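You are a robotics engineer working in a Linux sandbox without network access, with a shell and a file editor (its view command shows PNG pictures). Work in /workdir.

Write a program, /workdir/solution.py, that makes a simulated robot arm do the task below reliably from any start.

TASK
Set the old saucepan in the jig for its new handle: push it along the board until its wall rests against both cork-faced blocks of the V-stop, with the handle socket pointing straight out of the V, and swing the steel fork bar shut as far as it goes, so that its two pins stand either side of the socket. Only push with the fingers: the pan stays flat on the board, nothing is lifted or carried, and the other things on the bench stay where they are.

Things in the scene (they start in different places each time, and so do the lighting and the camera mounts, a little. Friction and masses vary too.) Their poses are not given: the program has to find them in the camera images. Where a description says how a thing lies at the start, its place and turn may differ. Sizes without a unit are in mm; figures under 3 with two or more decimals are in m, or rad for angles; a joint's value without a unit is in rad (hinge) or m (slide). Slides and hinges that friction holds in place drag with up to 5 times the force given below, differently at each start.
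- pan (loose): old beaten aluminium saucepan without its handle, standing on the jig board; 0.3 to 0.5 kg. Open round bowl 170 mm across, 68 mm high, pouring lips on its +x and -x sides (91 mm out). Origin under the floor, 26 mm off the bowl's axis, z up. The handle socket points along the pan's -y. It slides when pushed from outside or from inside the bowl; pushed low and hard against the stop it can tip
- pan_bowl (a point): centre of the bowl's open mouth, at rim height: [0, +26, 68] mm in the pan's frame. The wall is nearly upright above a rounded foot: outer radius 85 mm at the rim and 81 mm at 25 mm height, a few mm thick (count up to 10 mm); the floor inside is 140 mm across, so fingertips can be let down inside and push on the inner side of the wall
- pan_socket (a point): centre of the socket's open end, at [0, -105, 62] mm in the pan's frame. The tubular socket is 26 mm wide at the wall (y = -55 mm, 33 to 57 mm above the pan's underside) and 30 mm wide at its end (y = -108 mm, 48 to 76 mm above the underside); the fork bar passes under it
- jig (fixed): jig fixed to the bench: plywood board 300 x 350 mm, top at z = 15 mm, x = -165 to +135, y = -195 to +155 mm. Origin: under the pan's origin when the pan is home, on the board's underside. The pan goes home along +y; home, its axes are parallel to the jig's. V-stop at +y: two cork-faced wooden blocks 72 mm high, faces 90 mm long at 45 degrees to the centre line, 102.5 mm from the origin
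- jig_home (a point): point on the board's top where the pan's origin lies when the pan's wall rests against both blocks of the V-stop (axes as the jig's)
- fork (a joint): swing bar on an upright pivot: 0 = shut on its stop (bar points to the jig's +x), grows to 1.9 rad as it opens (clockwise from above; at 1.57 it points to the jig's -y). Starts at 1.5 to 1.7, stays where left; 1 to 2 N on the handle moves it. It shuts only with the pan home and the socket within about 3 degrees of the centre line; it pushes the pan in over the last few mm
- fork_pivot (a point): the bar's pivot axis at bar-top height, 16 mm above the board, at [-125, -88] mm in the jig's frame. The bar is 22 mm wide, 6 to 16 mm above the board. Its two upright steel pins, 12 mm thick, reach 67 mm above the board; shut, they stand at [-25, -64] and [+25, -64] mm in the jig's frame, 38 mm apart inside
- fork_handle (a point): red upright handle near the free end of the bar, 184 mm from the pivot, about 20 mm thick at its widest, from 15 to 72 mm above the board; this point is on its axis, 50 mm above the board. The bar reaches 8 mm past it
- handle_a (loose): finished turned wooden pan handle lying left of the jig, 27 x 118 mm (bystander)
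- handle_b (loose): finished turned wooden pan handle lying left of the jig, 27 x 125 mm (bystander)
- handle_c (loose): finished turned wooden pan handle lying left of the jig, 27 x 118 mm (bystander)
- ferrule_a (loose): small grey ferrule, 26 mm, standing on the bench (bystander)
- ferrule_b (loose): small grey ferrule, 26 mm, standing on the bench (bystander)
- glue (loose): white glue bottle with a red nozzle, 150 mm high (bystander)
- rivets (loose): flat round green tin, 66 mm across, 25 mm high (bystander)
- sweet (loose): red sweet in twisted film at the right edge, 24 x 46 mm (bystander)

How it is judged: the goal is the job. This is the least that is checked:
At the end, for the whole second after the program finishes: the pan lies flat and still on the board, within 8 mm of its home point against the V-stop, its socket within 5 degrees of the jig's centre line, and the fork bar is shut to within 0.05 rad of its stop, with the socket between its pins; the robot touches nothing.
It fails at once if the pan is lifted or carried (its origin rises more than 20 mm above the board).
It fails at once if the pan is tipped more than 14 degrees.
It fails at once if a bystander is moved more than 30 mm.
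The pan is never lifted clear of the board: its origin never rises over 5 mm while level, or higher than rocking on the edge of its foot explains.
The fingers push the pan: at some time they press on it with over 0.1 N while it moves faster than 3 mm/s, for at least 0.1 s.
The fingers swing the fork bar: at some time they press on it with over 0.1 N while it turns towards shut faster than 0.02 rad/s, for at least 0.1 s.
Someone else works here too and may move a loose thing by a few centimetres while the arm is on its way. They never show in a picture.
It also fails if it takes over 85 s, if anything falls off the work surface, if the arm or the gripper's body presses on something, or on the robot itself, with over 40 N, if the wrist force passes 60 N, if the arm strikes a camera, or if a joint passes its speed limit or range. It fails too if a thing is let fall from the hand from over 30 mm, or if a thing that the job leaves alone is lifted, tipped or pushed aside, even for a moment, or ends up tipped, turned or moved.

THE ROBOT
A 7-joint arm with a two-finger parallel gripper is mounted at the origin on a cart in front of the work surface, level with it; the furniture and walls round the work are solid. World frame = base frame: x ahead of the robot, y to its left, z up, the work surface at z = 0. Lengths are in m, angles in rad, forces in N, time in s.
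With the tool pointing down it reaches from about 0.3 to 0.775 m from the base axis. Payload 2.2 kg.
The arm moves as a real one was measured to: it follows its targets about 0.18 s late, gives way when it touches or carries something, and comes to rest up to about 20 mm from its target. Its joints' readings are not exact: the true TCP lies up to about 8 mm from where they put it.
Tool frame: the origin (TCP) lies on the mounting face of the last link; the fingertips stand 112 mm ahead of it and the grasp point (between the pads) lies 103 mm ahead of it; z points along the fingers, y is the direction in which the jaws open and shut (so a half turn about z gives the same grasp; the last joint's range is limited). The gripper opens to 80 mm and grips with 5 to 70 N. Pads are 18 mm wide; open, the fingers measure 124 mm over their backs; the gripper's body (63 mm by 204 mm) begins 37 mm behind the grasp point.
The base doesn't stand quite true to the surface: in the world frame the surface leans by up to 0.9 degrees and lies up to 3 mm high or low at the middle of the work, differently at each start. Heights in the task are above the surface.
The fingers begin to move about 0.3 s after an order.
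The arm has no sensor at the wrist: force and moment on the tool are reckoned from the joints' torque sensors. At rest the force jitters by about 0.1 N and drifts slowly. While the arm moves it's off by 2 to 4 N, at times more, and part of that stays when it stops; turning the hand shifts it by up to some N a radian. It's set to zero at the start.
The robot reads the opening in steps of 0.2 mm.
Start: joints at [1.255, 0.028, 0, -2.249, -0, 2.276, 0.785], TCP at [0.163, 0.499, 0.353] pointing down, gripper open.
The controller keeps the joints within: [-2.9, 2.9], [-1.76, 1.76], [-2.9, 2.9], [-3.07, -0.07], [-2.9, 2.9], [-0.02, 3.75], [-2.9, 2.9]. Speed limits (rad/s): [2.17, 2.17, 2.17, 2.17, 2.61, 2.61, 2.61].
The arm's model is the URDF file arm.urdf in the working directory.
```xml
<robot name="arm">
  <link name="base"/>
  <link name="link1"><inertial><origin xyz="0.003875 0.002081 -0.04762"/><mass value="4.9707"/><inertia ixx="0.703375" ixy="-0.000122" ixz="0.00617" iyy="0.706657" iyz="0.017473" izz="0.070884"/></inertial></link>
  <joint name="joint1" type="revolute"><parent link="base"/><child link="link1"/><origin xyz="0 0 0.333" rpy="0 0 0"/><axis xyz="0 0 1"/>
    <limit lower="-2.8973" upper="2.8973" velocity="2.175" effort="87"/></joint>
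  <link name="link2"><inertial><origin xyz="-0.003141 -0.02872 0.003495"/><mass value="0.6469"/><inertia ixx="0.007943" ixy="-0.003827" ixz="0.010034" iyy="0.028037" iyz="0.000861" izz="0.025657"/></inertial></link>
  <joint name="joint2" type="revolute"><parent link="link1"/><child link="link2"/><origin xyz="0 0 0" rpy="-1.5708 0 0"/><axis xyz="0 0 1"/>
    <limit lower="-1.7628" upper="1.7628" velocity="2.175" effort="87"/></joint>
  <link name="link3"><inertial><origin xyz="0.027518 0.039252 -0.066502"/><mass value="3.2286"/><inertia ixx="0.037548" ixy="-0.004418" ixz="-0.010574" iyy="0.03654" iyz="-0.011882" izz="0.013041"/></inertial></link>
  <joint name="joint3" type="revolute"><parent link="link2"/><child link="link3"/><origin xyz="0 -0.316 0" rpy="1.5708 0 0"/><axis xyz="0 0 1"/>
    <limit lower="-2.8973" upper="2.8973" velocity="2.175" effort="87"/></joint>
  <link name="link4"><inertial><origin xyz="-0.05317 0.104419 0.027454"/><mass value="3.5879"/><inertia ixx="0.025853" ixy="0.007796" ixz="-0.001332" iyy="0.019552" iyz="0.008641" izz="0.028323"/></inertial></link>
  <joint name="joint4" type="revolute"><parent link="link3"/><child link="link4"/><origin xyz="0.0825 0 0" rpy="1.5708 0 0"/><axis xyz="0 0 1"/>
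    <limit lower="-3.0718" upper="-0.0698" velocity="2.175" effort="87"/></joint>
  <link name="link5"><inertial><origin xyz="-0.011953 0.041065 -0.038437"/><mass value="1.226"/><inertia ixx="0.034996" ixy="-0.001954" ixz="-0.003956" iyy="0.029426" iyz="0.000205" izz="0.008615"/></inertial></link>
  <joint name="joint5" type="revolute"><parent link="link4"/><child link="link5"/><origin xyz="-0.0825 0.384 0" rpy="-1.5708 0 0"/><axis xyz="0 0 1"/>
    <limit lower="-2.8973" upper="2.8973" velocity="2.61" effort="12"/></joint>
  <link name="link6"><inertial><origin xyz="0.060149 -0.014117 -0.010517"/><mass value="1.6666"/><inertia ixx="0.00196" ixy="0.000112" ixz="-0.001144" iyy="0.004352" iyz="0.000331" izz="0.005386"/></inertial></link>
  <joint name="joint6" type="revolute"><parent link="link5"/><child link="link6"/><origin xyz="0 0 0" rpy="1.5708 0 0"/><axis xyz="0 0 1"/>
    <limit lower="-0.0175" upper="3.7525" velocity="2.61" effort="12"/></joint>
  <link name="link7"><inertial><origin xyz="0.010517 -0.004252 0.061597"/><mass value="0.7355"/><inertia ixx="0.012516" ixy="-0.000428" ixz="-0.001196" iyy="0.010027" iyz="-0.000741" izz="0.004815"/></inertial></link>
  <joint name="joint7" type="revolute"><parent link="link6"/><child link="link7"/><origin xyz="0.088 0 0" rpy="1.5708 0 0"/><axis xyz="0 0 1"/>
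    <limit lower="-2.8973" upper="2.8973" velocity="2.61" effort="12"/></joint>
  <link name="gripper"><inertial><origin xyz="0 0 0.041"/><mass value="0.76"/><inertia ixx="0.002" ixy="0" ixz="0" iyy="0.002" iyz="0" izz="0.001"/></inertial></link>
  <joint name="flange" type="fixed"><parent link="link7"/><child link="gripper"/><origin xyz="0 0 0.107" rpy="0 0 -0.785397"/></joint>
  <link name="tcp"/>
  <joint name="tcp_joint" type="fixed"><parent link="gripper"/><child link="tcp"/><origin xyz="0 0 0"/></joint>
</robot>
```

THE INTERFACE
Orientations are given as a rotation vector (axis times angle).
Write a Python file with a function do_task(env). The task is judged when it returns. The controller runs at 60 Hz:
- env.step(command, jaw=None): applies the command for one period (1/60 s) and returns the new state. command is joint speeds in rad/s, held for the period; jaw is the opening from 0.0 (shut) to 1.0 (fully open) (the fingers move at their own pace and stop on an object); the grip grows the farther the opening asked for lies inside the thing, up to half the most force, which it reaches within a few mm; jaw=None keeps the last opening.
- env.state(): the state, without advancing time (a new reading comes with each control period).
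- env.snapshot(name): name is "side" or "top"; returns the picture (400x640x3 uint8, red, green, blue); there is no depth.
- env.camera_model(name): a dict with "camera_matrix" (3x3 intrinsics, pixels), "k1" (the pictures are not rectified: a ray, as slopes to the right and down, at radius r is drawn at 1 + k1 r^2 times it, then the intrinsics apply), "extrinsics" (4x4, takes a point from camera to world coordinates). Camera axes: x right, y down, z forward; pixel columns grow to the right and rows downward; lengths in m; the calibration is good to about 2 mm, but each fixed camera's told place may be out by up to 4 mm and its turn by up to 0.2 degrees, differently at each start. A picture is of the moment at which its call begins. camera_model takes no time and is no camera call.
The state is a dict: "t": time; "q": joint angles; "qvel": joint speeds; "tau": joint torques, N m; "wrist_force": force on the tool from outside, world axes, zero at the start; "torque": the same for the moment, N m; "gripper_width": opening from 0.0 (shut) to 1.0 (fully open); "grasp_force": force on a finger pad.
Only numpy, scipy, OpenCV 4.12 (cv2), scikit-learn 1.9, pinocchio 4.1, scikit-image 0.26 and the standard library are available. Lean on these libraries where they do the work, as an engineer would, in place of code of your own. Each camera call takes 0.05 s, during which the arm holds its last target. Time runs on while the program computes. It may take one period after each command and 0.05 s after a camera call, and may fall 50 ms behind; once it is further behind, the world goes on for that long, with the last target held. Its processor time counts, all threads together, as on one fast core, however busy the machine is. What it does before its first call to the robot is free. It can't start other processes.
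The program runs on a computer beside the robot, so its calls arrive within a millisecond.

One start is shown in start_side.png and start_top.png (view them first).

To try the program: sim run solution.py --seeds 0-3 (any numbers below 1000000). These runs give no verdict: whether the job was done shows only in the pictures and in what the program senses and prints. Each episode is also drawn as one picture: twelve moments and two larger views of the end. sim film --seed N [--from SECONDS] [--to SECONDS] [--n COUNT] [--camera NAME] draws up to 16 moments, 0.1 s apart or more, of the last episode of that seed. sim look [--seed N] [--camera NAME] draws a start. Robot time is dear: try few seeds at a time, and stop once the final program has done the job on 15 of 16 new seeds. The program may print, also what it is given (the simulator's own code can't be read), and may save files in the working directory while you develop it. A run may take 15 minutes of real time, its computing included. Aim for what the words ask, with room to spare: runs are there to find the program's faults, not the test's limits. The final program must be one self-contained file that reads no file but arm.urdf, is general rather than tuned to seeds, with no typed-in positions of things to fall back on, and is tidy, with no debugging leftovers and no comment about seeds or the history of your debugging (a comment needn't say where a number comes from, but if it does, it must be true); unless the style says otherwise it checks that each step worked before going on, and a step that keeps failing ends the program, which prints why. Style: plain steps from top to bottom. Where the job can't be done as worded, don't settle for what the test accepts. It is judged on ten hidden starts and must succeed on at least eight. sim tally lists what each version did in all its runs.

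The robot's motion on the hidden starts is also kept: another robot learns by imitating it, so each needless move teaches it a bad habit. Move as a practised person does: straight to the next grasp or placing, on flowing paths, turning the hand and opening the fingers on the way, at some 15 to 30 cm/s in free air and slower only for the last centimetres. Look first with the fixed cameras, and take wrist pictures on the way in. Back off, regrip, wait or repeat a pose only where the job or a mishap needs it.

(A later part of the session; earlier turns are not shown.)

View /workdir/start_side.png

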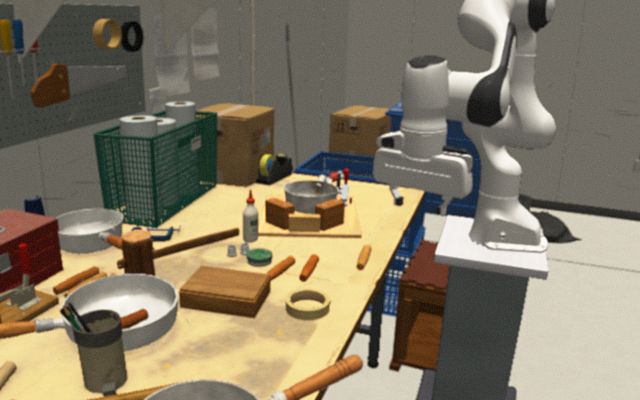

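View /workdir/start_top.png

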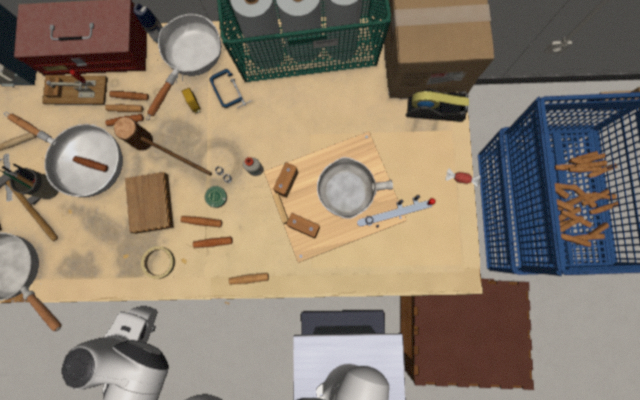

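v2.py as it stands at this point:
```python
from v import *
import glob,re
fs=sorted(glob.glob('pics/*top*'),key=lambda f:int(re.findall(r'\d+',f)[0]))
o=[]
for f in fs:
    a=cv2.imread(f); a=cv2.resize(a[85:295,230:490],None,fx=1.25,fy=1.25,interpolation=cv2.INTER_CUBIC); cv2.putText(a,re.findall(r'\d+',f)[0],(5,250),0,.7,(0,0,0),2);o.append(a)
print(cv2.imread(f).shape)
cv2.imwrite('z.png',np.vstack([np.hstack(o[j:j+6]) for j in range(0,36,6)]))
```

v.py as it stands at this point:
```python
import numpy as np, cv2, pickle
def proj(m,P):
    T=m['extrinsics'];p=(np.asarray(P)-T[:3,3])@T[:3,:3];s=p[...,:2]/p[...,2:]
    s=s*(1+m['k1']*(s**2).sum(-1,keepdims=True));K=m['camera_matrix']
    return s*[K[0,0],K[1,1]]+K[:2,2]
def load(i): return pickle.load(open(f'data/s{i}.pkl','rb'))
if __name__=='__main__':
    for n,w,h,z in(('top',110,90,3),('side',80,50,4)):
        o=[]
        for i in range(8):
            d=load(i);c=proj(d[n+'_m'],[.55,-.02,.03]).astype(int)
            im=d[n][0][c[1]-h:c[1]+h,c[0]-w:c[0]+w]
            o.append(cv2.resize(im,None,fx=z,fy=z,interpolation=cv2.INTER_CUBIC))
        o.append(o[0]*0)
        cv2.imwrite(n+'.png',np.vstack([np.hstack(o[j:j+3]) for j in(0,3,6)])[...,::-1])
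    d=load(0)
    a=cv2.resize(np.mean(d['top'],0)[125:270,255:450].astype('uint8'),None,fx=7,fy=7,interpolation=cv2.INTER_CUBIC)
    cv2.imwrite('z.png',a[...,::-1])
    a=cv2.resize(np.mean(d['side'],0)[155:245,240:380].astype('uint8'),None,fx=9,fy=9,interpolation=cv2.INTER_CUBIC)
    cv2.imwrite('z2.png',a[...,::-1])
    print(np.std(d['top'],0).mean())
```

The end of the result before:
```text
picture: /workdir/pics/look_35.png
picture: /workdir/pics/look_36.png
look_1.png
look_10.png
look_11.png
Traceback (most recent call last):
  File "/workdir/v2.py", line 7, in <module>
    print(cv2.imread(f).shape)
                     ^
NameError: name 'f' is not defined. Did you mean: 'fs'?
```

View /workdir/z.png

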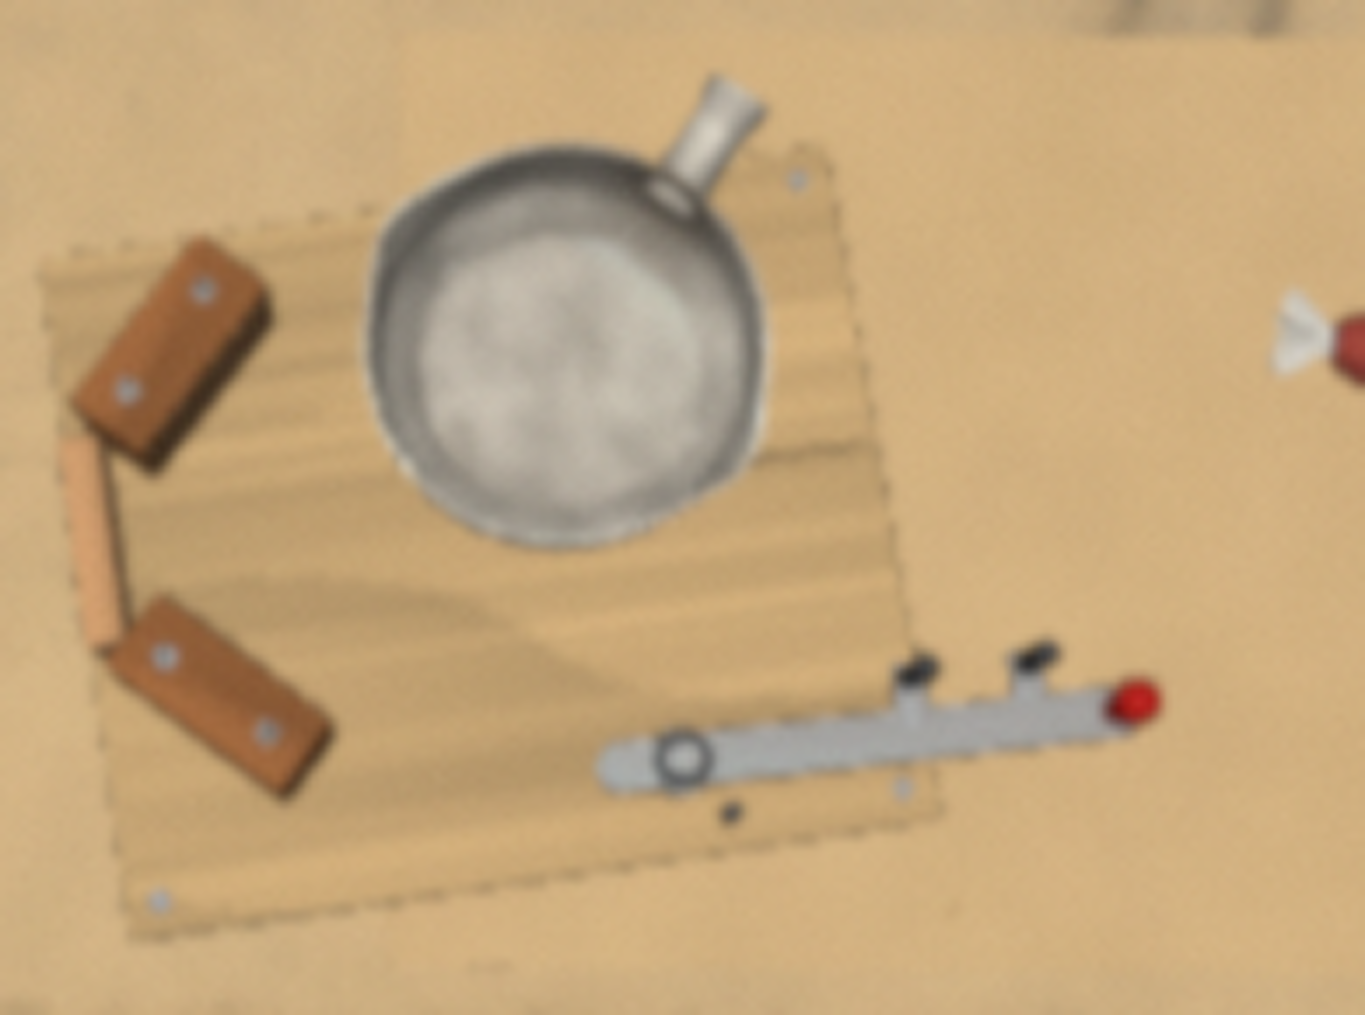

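```bash
cd /workdir; sed -i "s/\*top\*/look_*/; s/cv2.putText(a,re.findall(r'\\\\d+',f)\[0\]/cv2.putText(a,str(7+int(re.findall(r'\\\\d+',f)[0]))/" v2.py; python v2.py
```

View /workdir/z.png

```text
(400, 640, 3)
```

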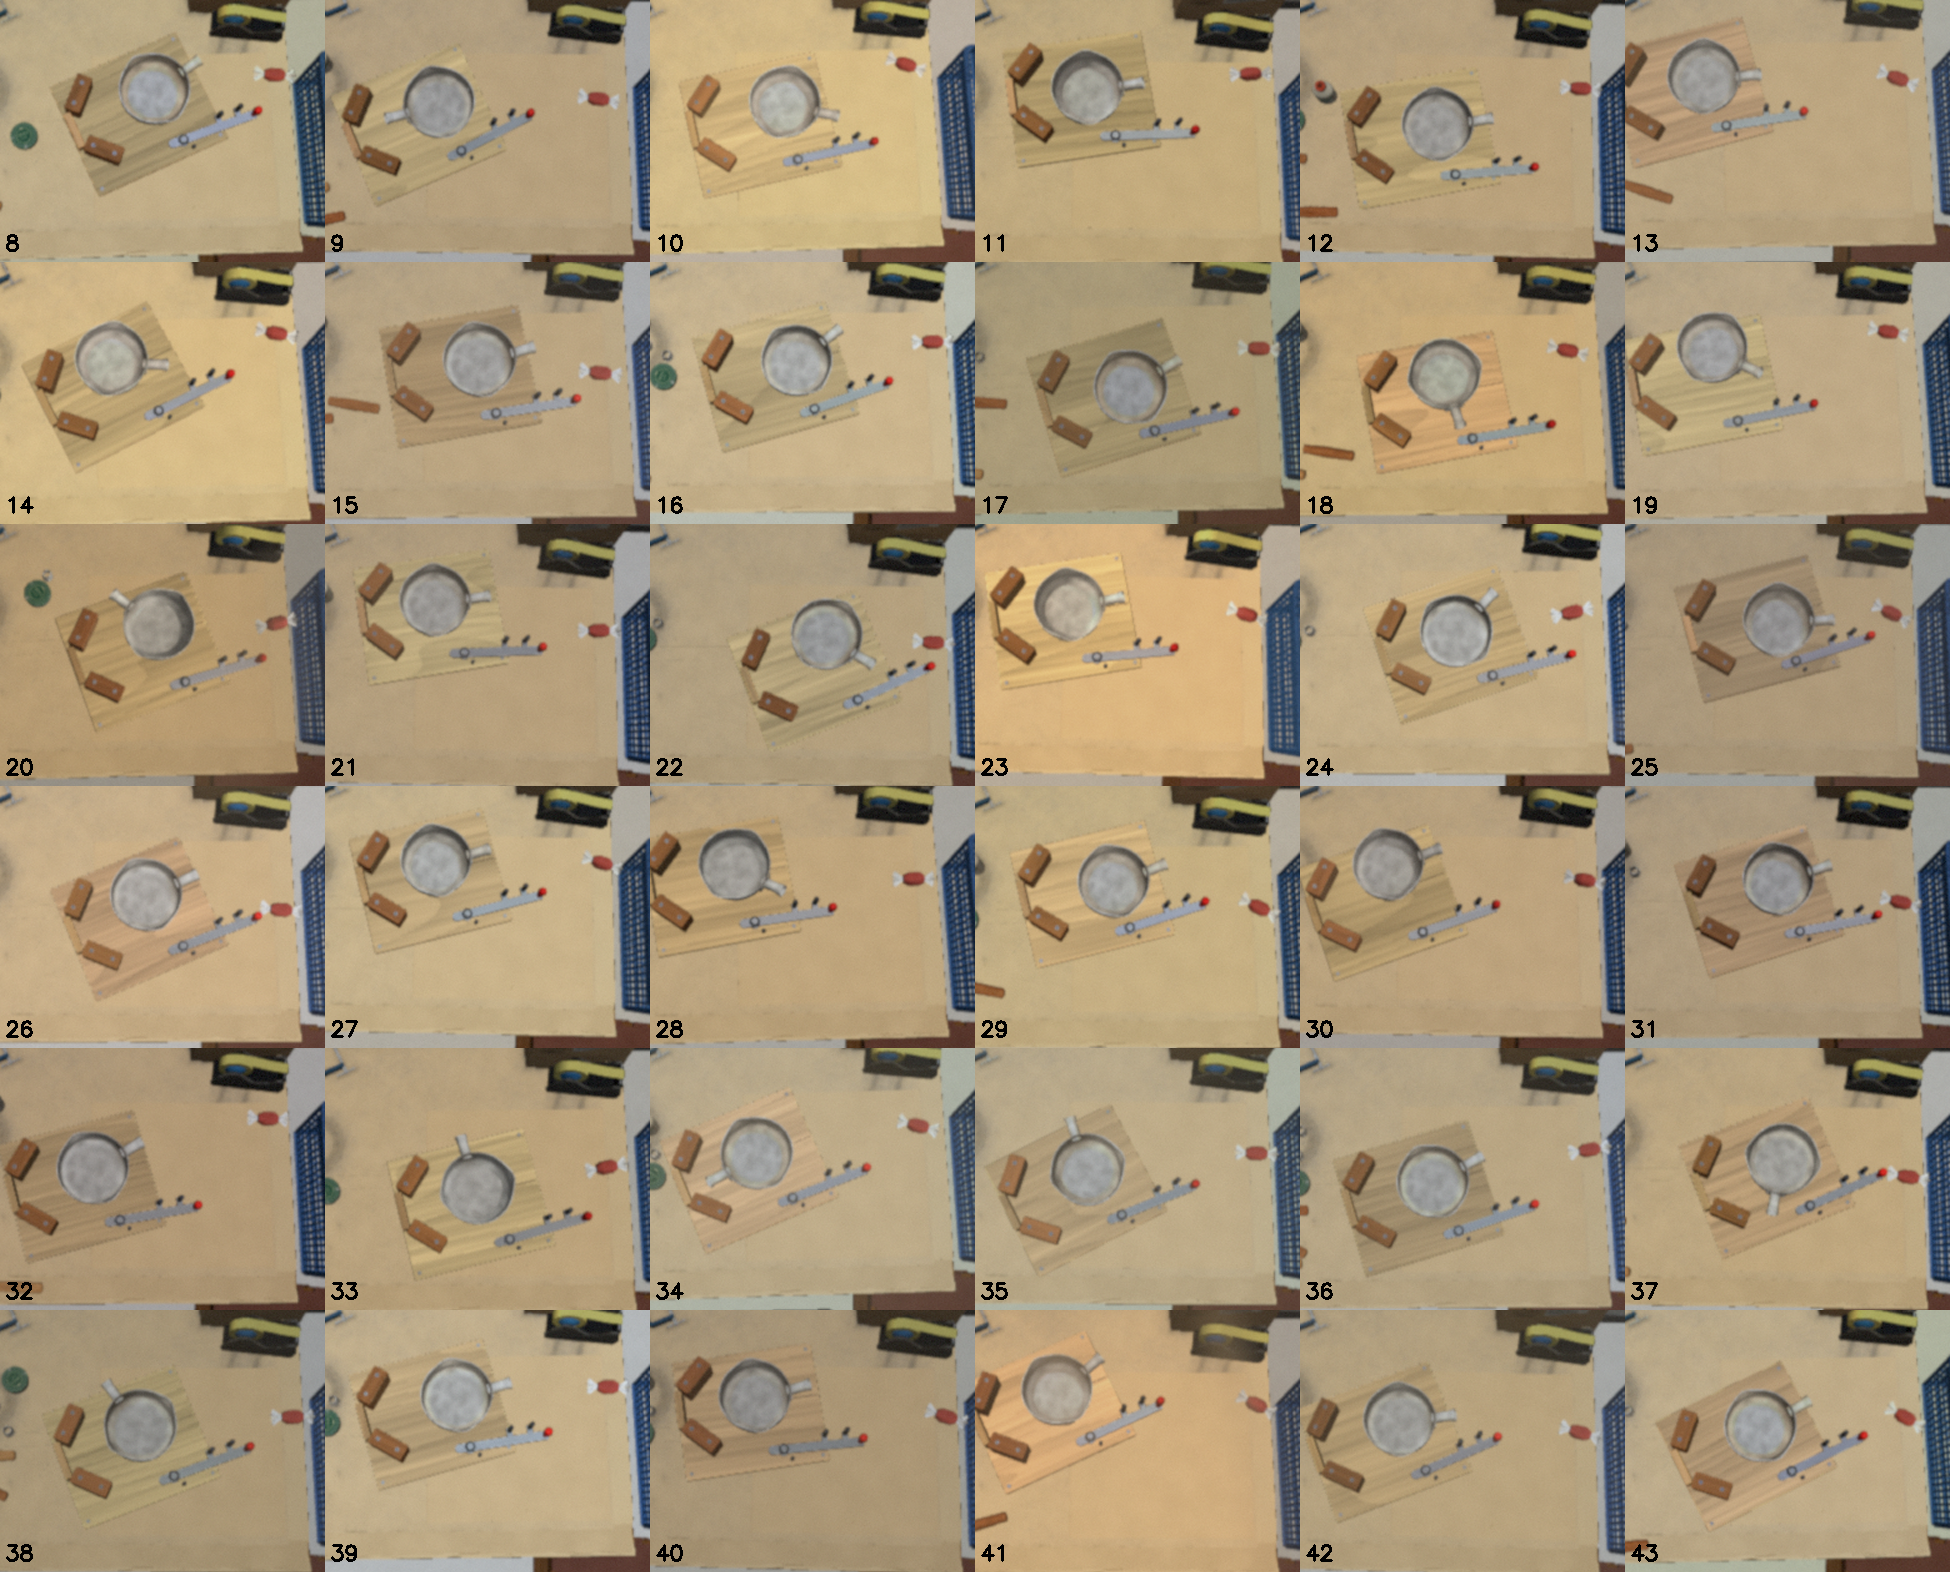

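```bash
cd /workdir; cat > m1.py <<'E'
from v import *
from scipy.optimize import least_squares
def rot(a): return np.array([[np.cos(a),-np.sin(a)],[np.sin(a),np.cos(a)]])
def rect(im,m,c,yaw,z,half,res):
    u=np.arange(-half,half+res/2,res);G=np.stack(np.meshgrid(u,u),-1)@rot(yaw).T+c
    p=proj(m,np.dstack([G,np.full(G.shape[:2],z)])).astype('f4')
    return cv2.remap(im,p,None,cv2.INTER_CUBIC),G
def tint(im):
    im=im.astype('f4')+8; return np.log(im[...,2]/im[...,0])
def coarse(im,m):
    t,G=rect(tint(im),m,[.55,0],0,.07,.44,.004);t=np.clip(t-np.median(t[70:150,70:150]),-.35,.35)
    u=np.arange(-50,51)*.004;U=np.stack(np.meshgrid(u,u),-1);best=(-9,)
    for a in np.radians(np.arange(-180,180,3)):
        L=U@rot(a);x,y=L[...,0],L[...,1];n=(abs(x)+y)*.7071;s=(abs(x)-y)*.7071
        bl=np.maximum(abs(n-.121)-.019,abs(s+.018)-.045);ba=np.maximum(abs(x+.127)-.011,abs(y+.11)-.06)
        T=-1.*(bl<0)+((bl>0)&(bl<.011))+(ba<0)-((ba>0)&(ba<.009))
        r=cv2.matchTemplate(t,T.astype('f4'),cv2.TM_CCORR);_,v,_,l=cv2.minMaxLoc(r)
        if v>best[0]:best=(v,G[l[1]+50,l[0]+50],a)
    return best
if __name__=='__main__':
  o=[]
  for i in range(8):
    d=load(i);im=np.mean(d['top'],0).astype('f4');m=d['top_m'];v,c,a=coarse(im,m);print(v,c,np.degrees(a))
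    if i<4:
        r,_=rect(im,m,c,a,[.087,.087,.015,.031][i],.225,.0005);r=np.ascontiguousarray(r[::-1].clip(0,255).astype('u1'))
        for k in range(50,901,100): r[k,::4]=0;r[::4,k]=0
        o.append(r)
  cv2.imwrite('z.png',np.vstack([np.hstack(o[:2]),np.hstack(o[2:])])[...,::-1])
E
python m1.py
```

View /workdir/z.png

```text
130.8901824951172 [0.546 0.084] 9.0
131.718017578125 [0.626 0.112] 27.0
127.88158416748047 [0.666 0.048] 9.0
126.42030334472656 [0.646 0.156] 18.0
112.52033996582031 [0.666 0.224] 6.000000000000001
130.0830535888672 [0.59  0.032] 14.999999999999998
119.11727905273438 [0.562 0.06 ] 14.999999999999998
111.36595153808594 [0.65 0.16] 12.000000000000002
```

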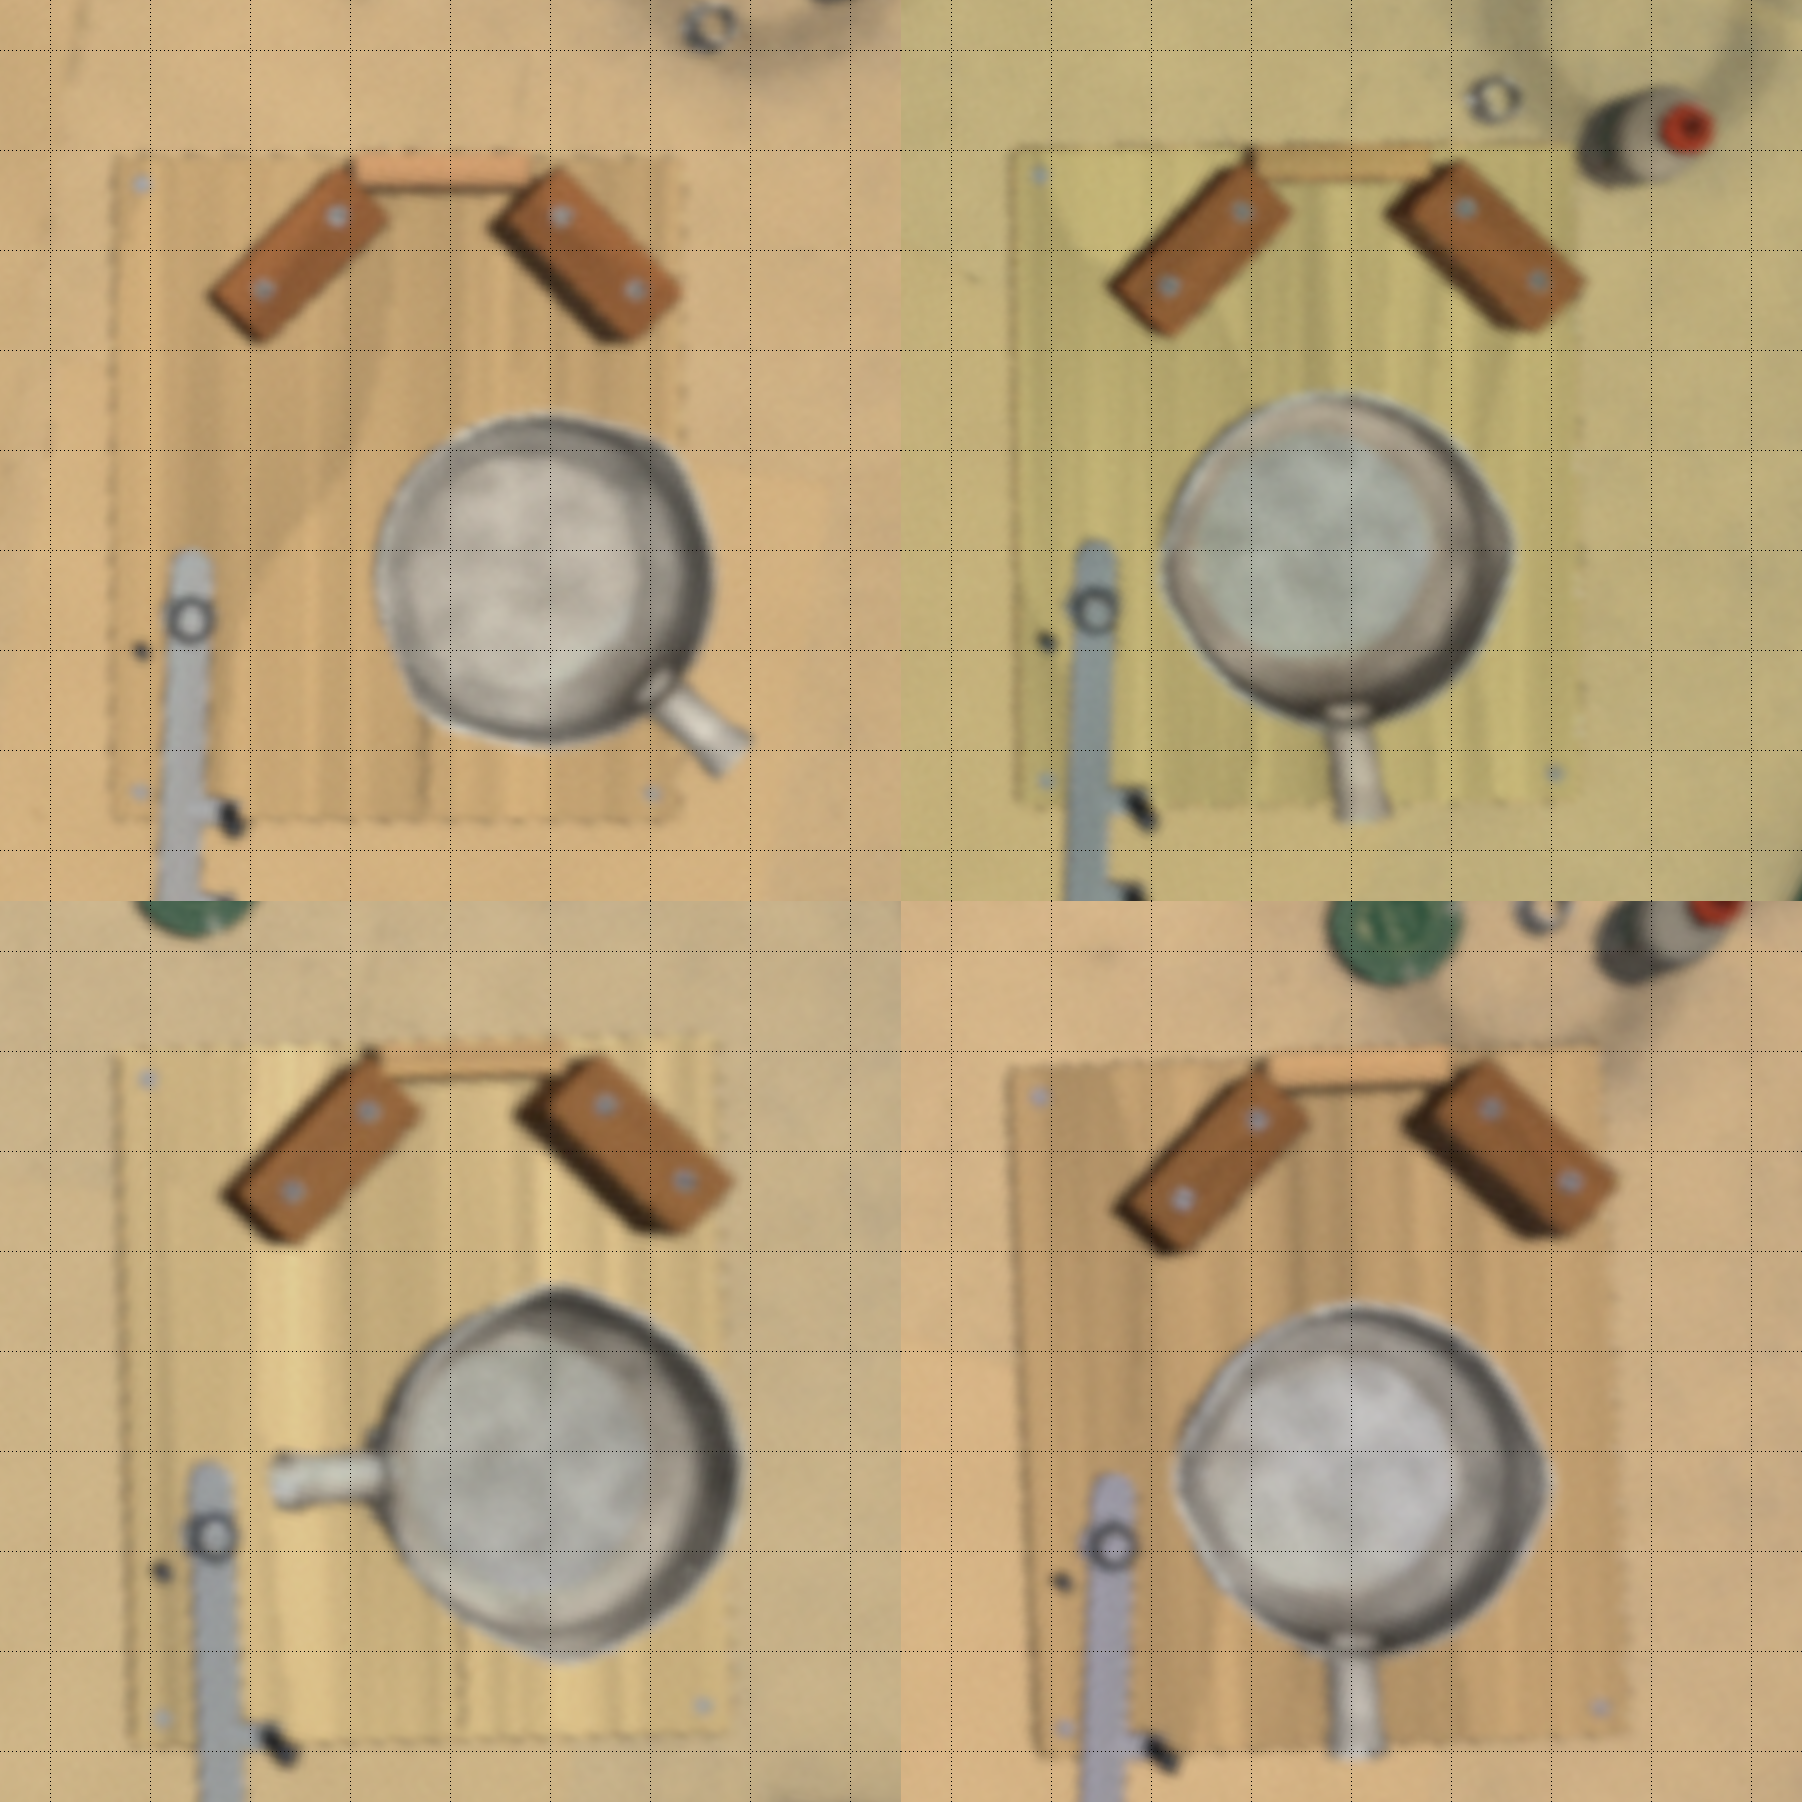

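```bash
cd /workdir; cat > m2.py <<'E'
from m1 import *
from scipy.ndimage import gaussian_filter as gf, map_coordinates as mc
L=np.array([[-56,117,87],[56,117,87],[-93,80,87],[93,80,87],[-150,140,15],[-150,-180,15],[120,-180,15],[-125,-88,34]])/1e3
def w(p,L): return np.c_[L[:,:2]@rot(p[2]).T+p[:2],L[:,2]+p[3]]
obs=[];P=[];M=[]
for i in range(8):
    d=load(i);im=np.mean(d['top'],0).astype('f4');m=d['top_m'];v,c,a=coarse(im,m);p=np.r_[c,a,0]
    t=tint(im);blob=gf(t,1)-gf(t,2);g=np.log(im.mean(2))
    for rad in(.009,.004):
        px=[]
        for k,X in enumerate(w(p,L)):
            if k<7: r,G=rect(blob,m,X[:2],0,X[2],rad,.00025);r=gf(r,4)
            else:
                r,G=rect(g,m,X[:2],0,X[2],rad+.015,.00025);u=np.arange(-60,61)*.25;R=np.hypot(*np.meshgrid(u,u))
                r=cv2.matchTemplate(r,(-np.exp(-(R-10.5)**2/8)).astype('f4'),cv2.TM_CCOEFF_NORMED);G=G[60:-60,60:-60]
            j=np.unravel_index(r.argmax(),r.shape);px.append(proj(m,np.r_[G[j],X[2]]))
        px=np.array(px);f=least_squares(lambda p:(proj(m,w(p,L))-px).ravel(),p,loss='cauchy',f_scale=.4);p=f.x
    print(p.round(4),f.fun.round(2));obs.append(px);P.append(p);M.append(m)
def mk(x):
    K=L.copy();K[:4]=[[-x[0],x[1],x[4]],[x[0],x[1],x[4]],[-x[2],x[3],x[4]],[x[2],x[3],x[4]]];K[7]=x[5:8];return K
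f=least_squares(lambda x:np.ravel([proj(M[i],w(x[8+4*i:12+4*i],mk(x)))-obs[i] for i in range(8)]),np.r_[.056,.117,.093,.08,.087,L[7],np.ravel(P)],loss='soft_l1',f_scale=.3)
print(f.x[:8]*1e3,f.fun.std(),f.fun.reshape(8,8,2).mean(0).round(2))
pickle.dump(f.x[8:].reshape(8,4),open('data/jigs.pkl','wb'))
o=[]
for i in range(8):
    d=load(i);im=d['top'][0].astype('f4');m=d['top_m'];p=P[i];c=p[:2]+rot(p[2])@[.02,-.07]
    r,_=rect(im,m,c,p[2],.083,.16,.00075);k=np.median((r[...,0]/r[...,2])[170:250,170:250]);e=(r[...,0]-k*r[...,2]);
    t=tint(r)
    o.append(np.vstack([e*2.5+40,(-t-np.log(k))*350+40]))
cv2.imwrite('z.png',np.vstack([np.hstack(o[:4]),np.hstack(o[4:])]).clip(0,255))
E
python m2.py
```

View /workdir/z.png

```text
[0.5442 0.0831 0.1539 0.0059] [ 0.    0.1   0.17 -0.16  0.27  0.27  0.26 -0.16 -0.25  0.1  -0.08 -0.17
 -0.17 -0.16 -0.16  0.25]
[0.6261 0.1153 0.4811 0.0021] [ 0.1   0.2   0.18 -0.06  0.19  0.2   0.18 -0.4  -0.33  0.12 -0.15 -0.13
 -0.08 -0.6  -0.23  0.12]
[0.6671 0.0488 0.181  0.0034] [ 0.08  0.01  0.08  0.08  0.09  0.1   0.17 -0.17 -0.33  0.21 -0.04  0.03
 -0.04 -0.08 -0.14 -0.21]
[0.6475 0.1525 0.358  0.006 ] [-0.01  0.09  0.12 -0.13  0.17  0.01  0.13 -0.38 -0.3   0.68 -0.03 -0.25
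 -0.32  0.08  0.04  0.2 ]
[0.6656 0.221  0.175  0.0031] [ 0.12  0.26  0.15 -0.23  0.31  0.37  0.26 -0.4  -0.38  0.18 -0.21 -0.04
 -0.17 -0.46 -0.17  0.07]
[ 0.5929  0.0311  0.2468 -0.0019] [ 0.03  0.08  0.2  -0.    0.11  0.17  0.28 -0.16 -0.3   0.16 -0.07 -0.07
 -0.07 -0.21 -0.23  0.01]
[0.5633 0.06   0.2826 0.0071] [ 0.09  0.24  0.12 -0.1   0.26  0.34  0.3  -0.26 -0.5   0.13 -0.24 -0.14
 -0.04 -0.29 -0.25  0.09]
[0.6507 0.1597 0.2322 0.0058] [-0.03  0.1   0.07  0.01  0.15  0.01  0.16 -0.24 -0.28  0.35  0.05 -0.22
 -0.01  0.1  -0.2  -0.06]
[  55.81646457  118.13539747   92.48375354   81.47309178   89.1814255
 -124.74616257  -88.23844064   32.89647664] 0.12530471490788986 [[-0.06  0.05]
 [ 0.08  0.  ]
 [-0.09  0.01]
 [ 0.08 -0.04]
 [-0.    0.12]
 [-0.05 -0.13]
 [ 0.03  0.02]
 [ 0.01 -0.  ]]
[ WARN:0@0.956] global loadsave.cpp:1063 imwrite_ Unsupported depth image for selected encoder is fallbacked to CV_8U.
```

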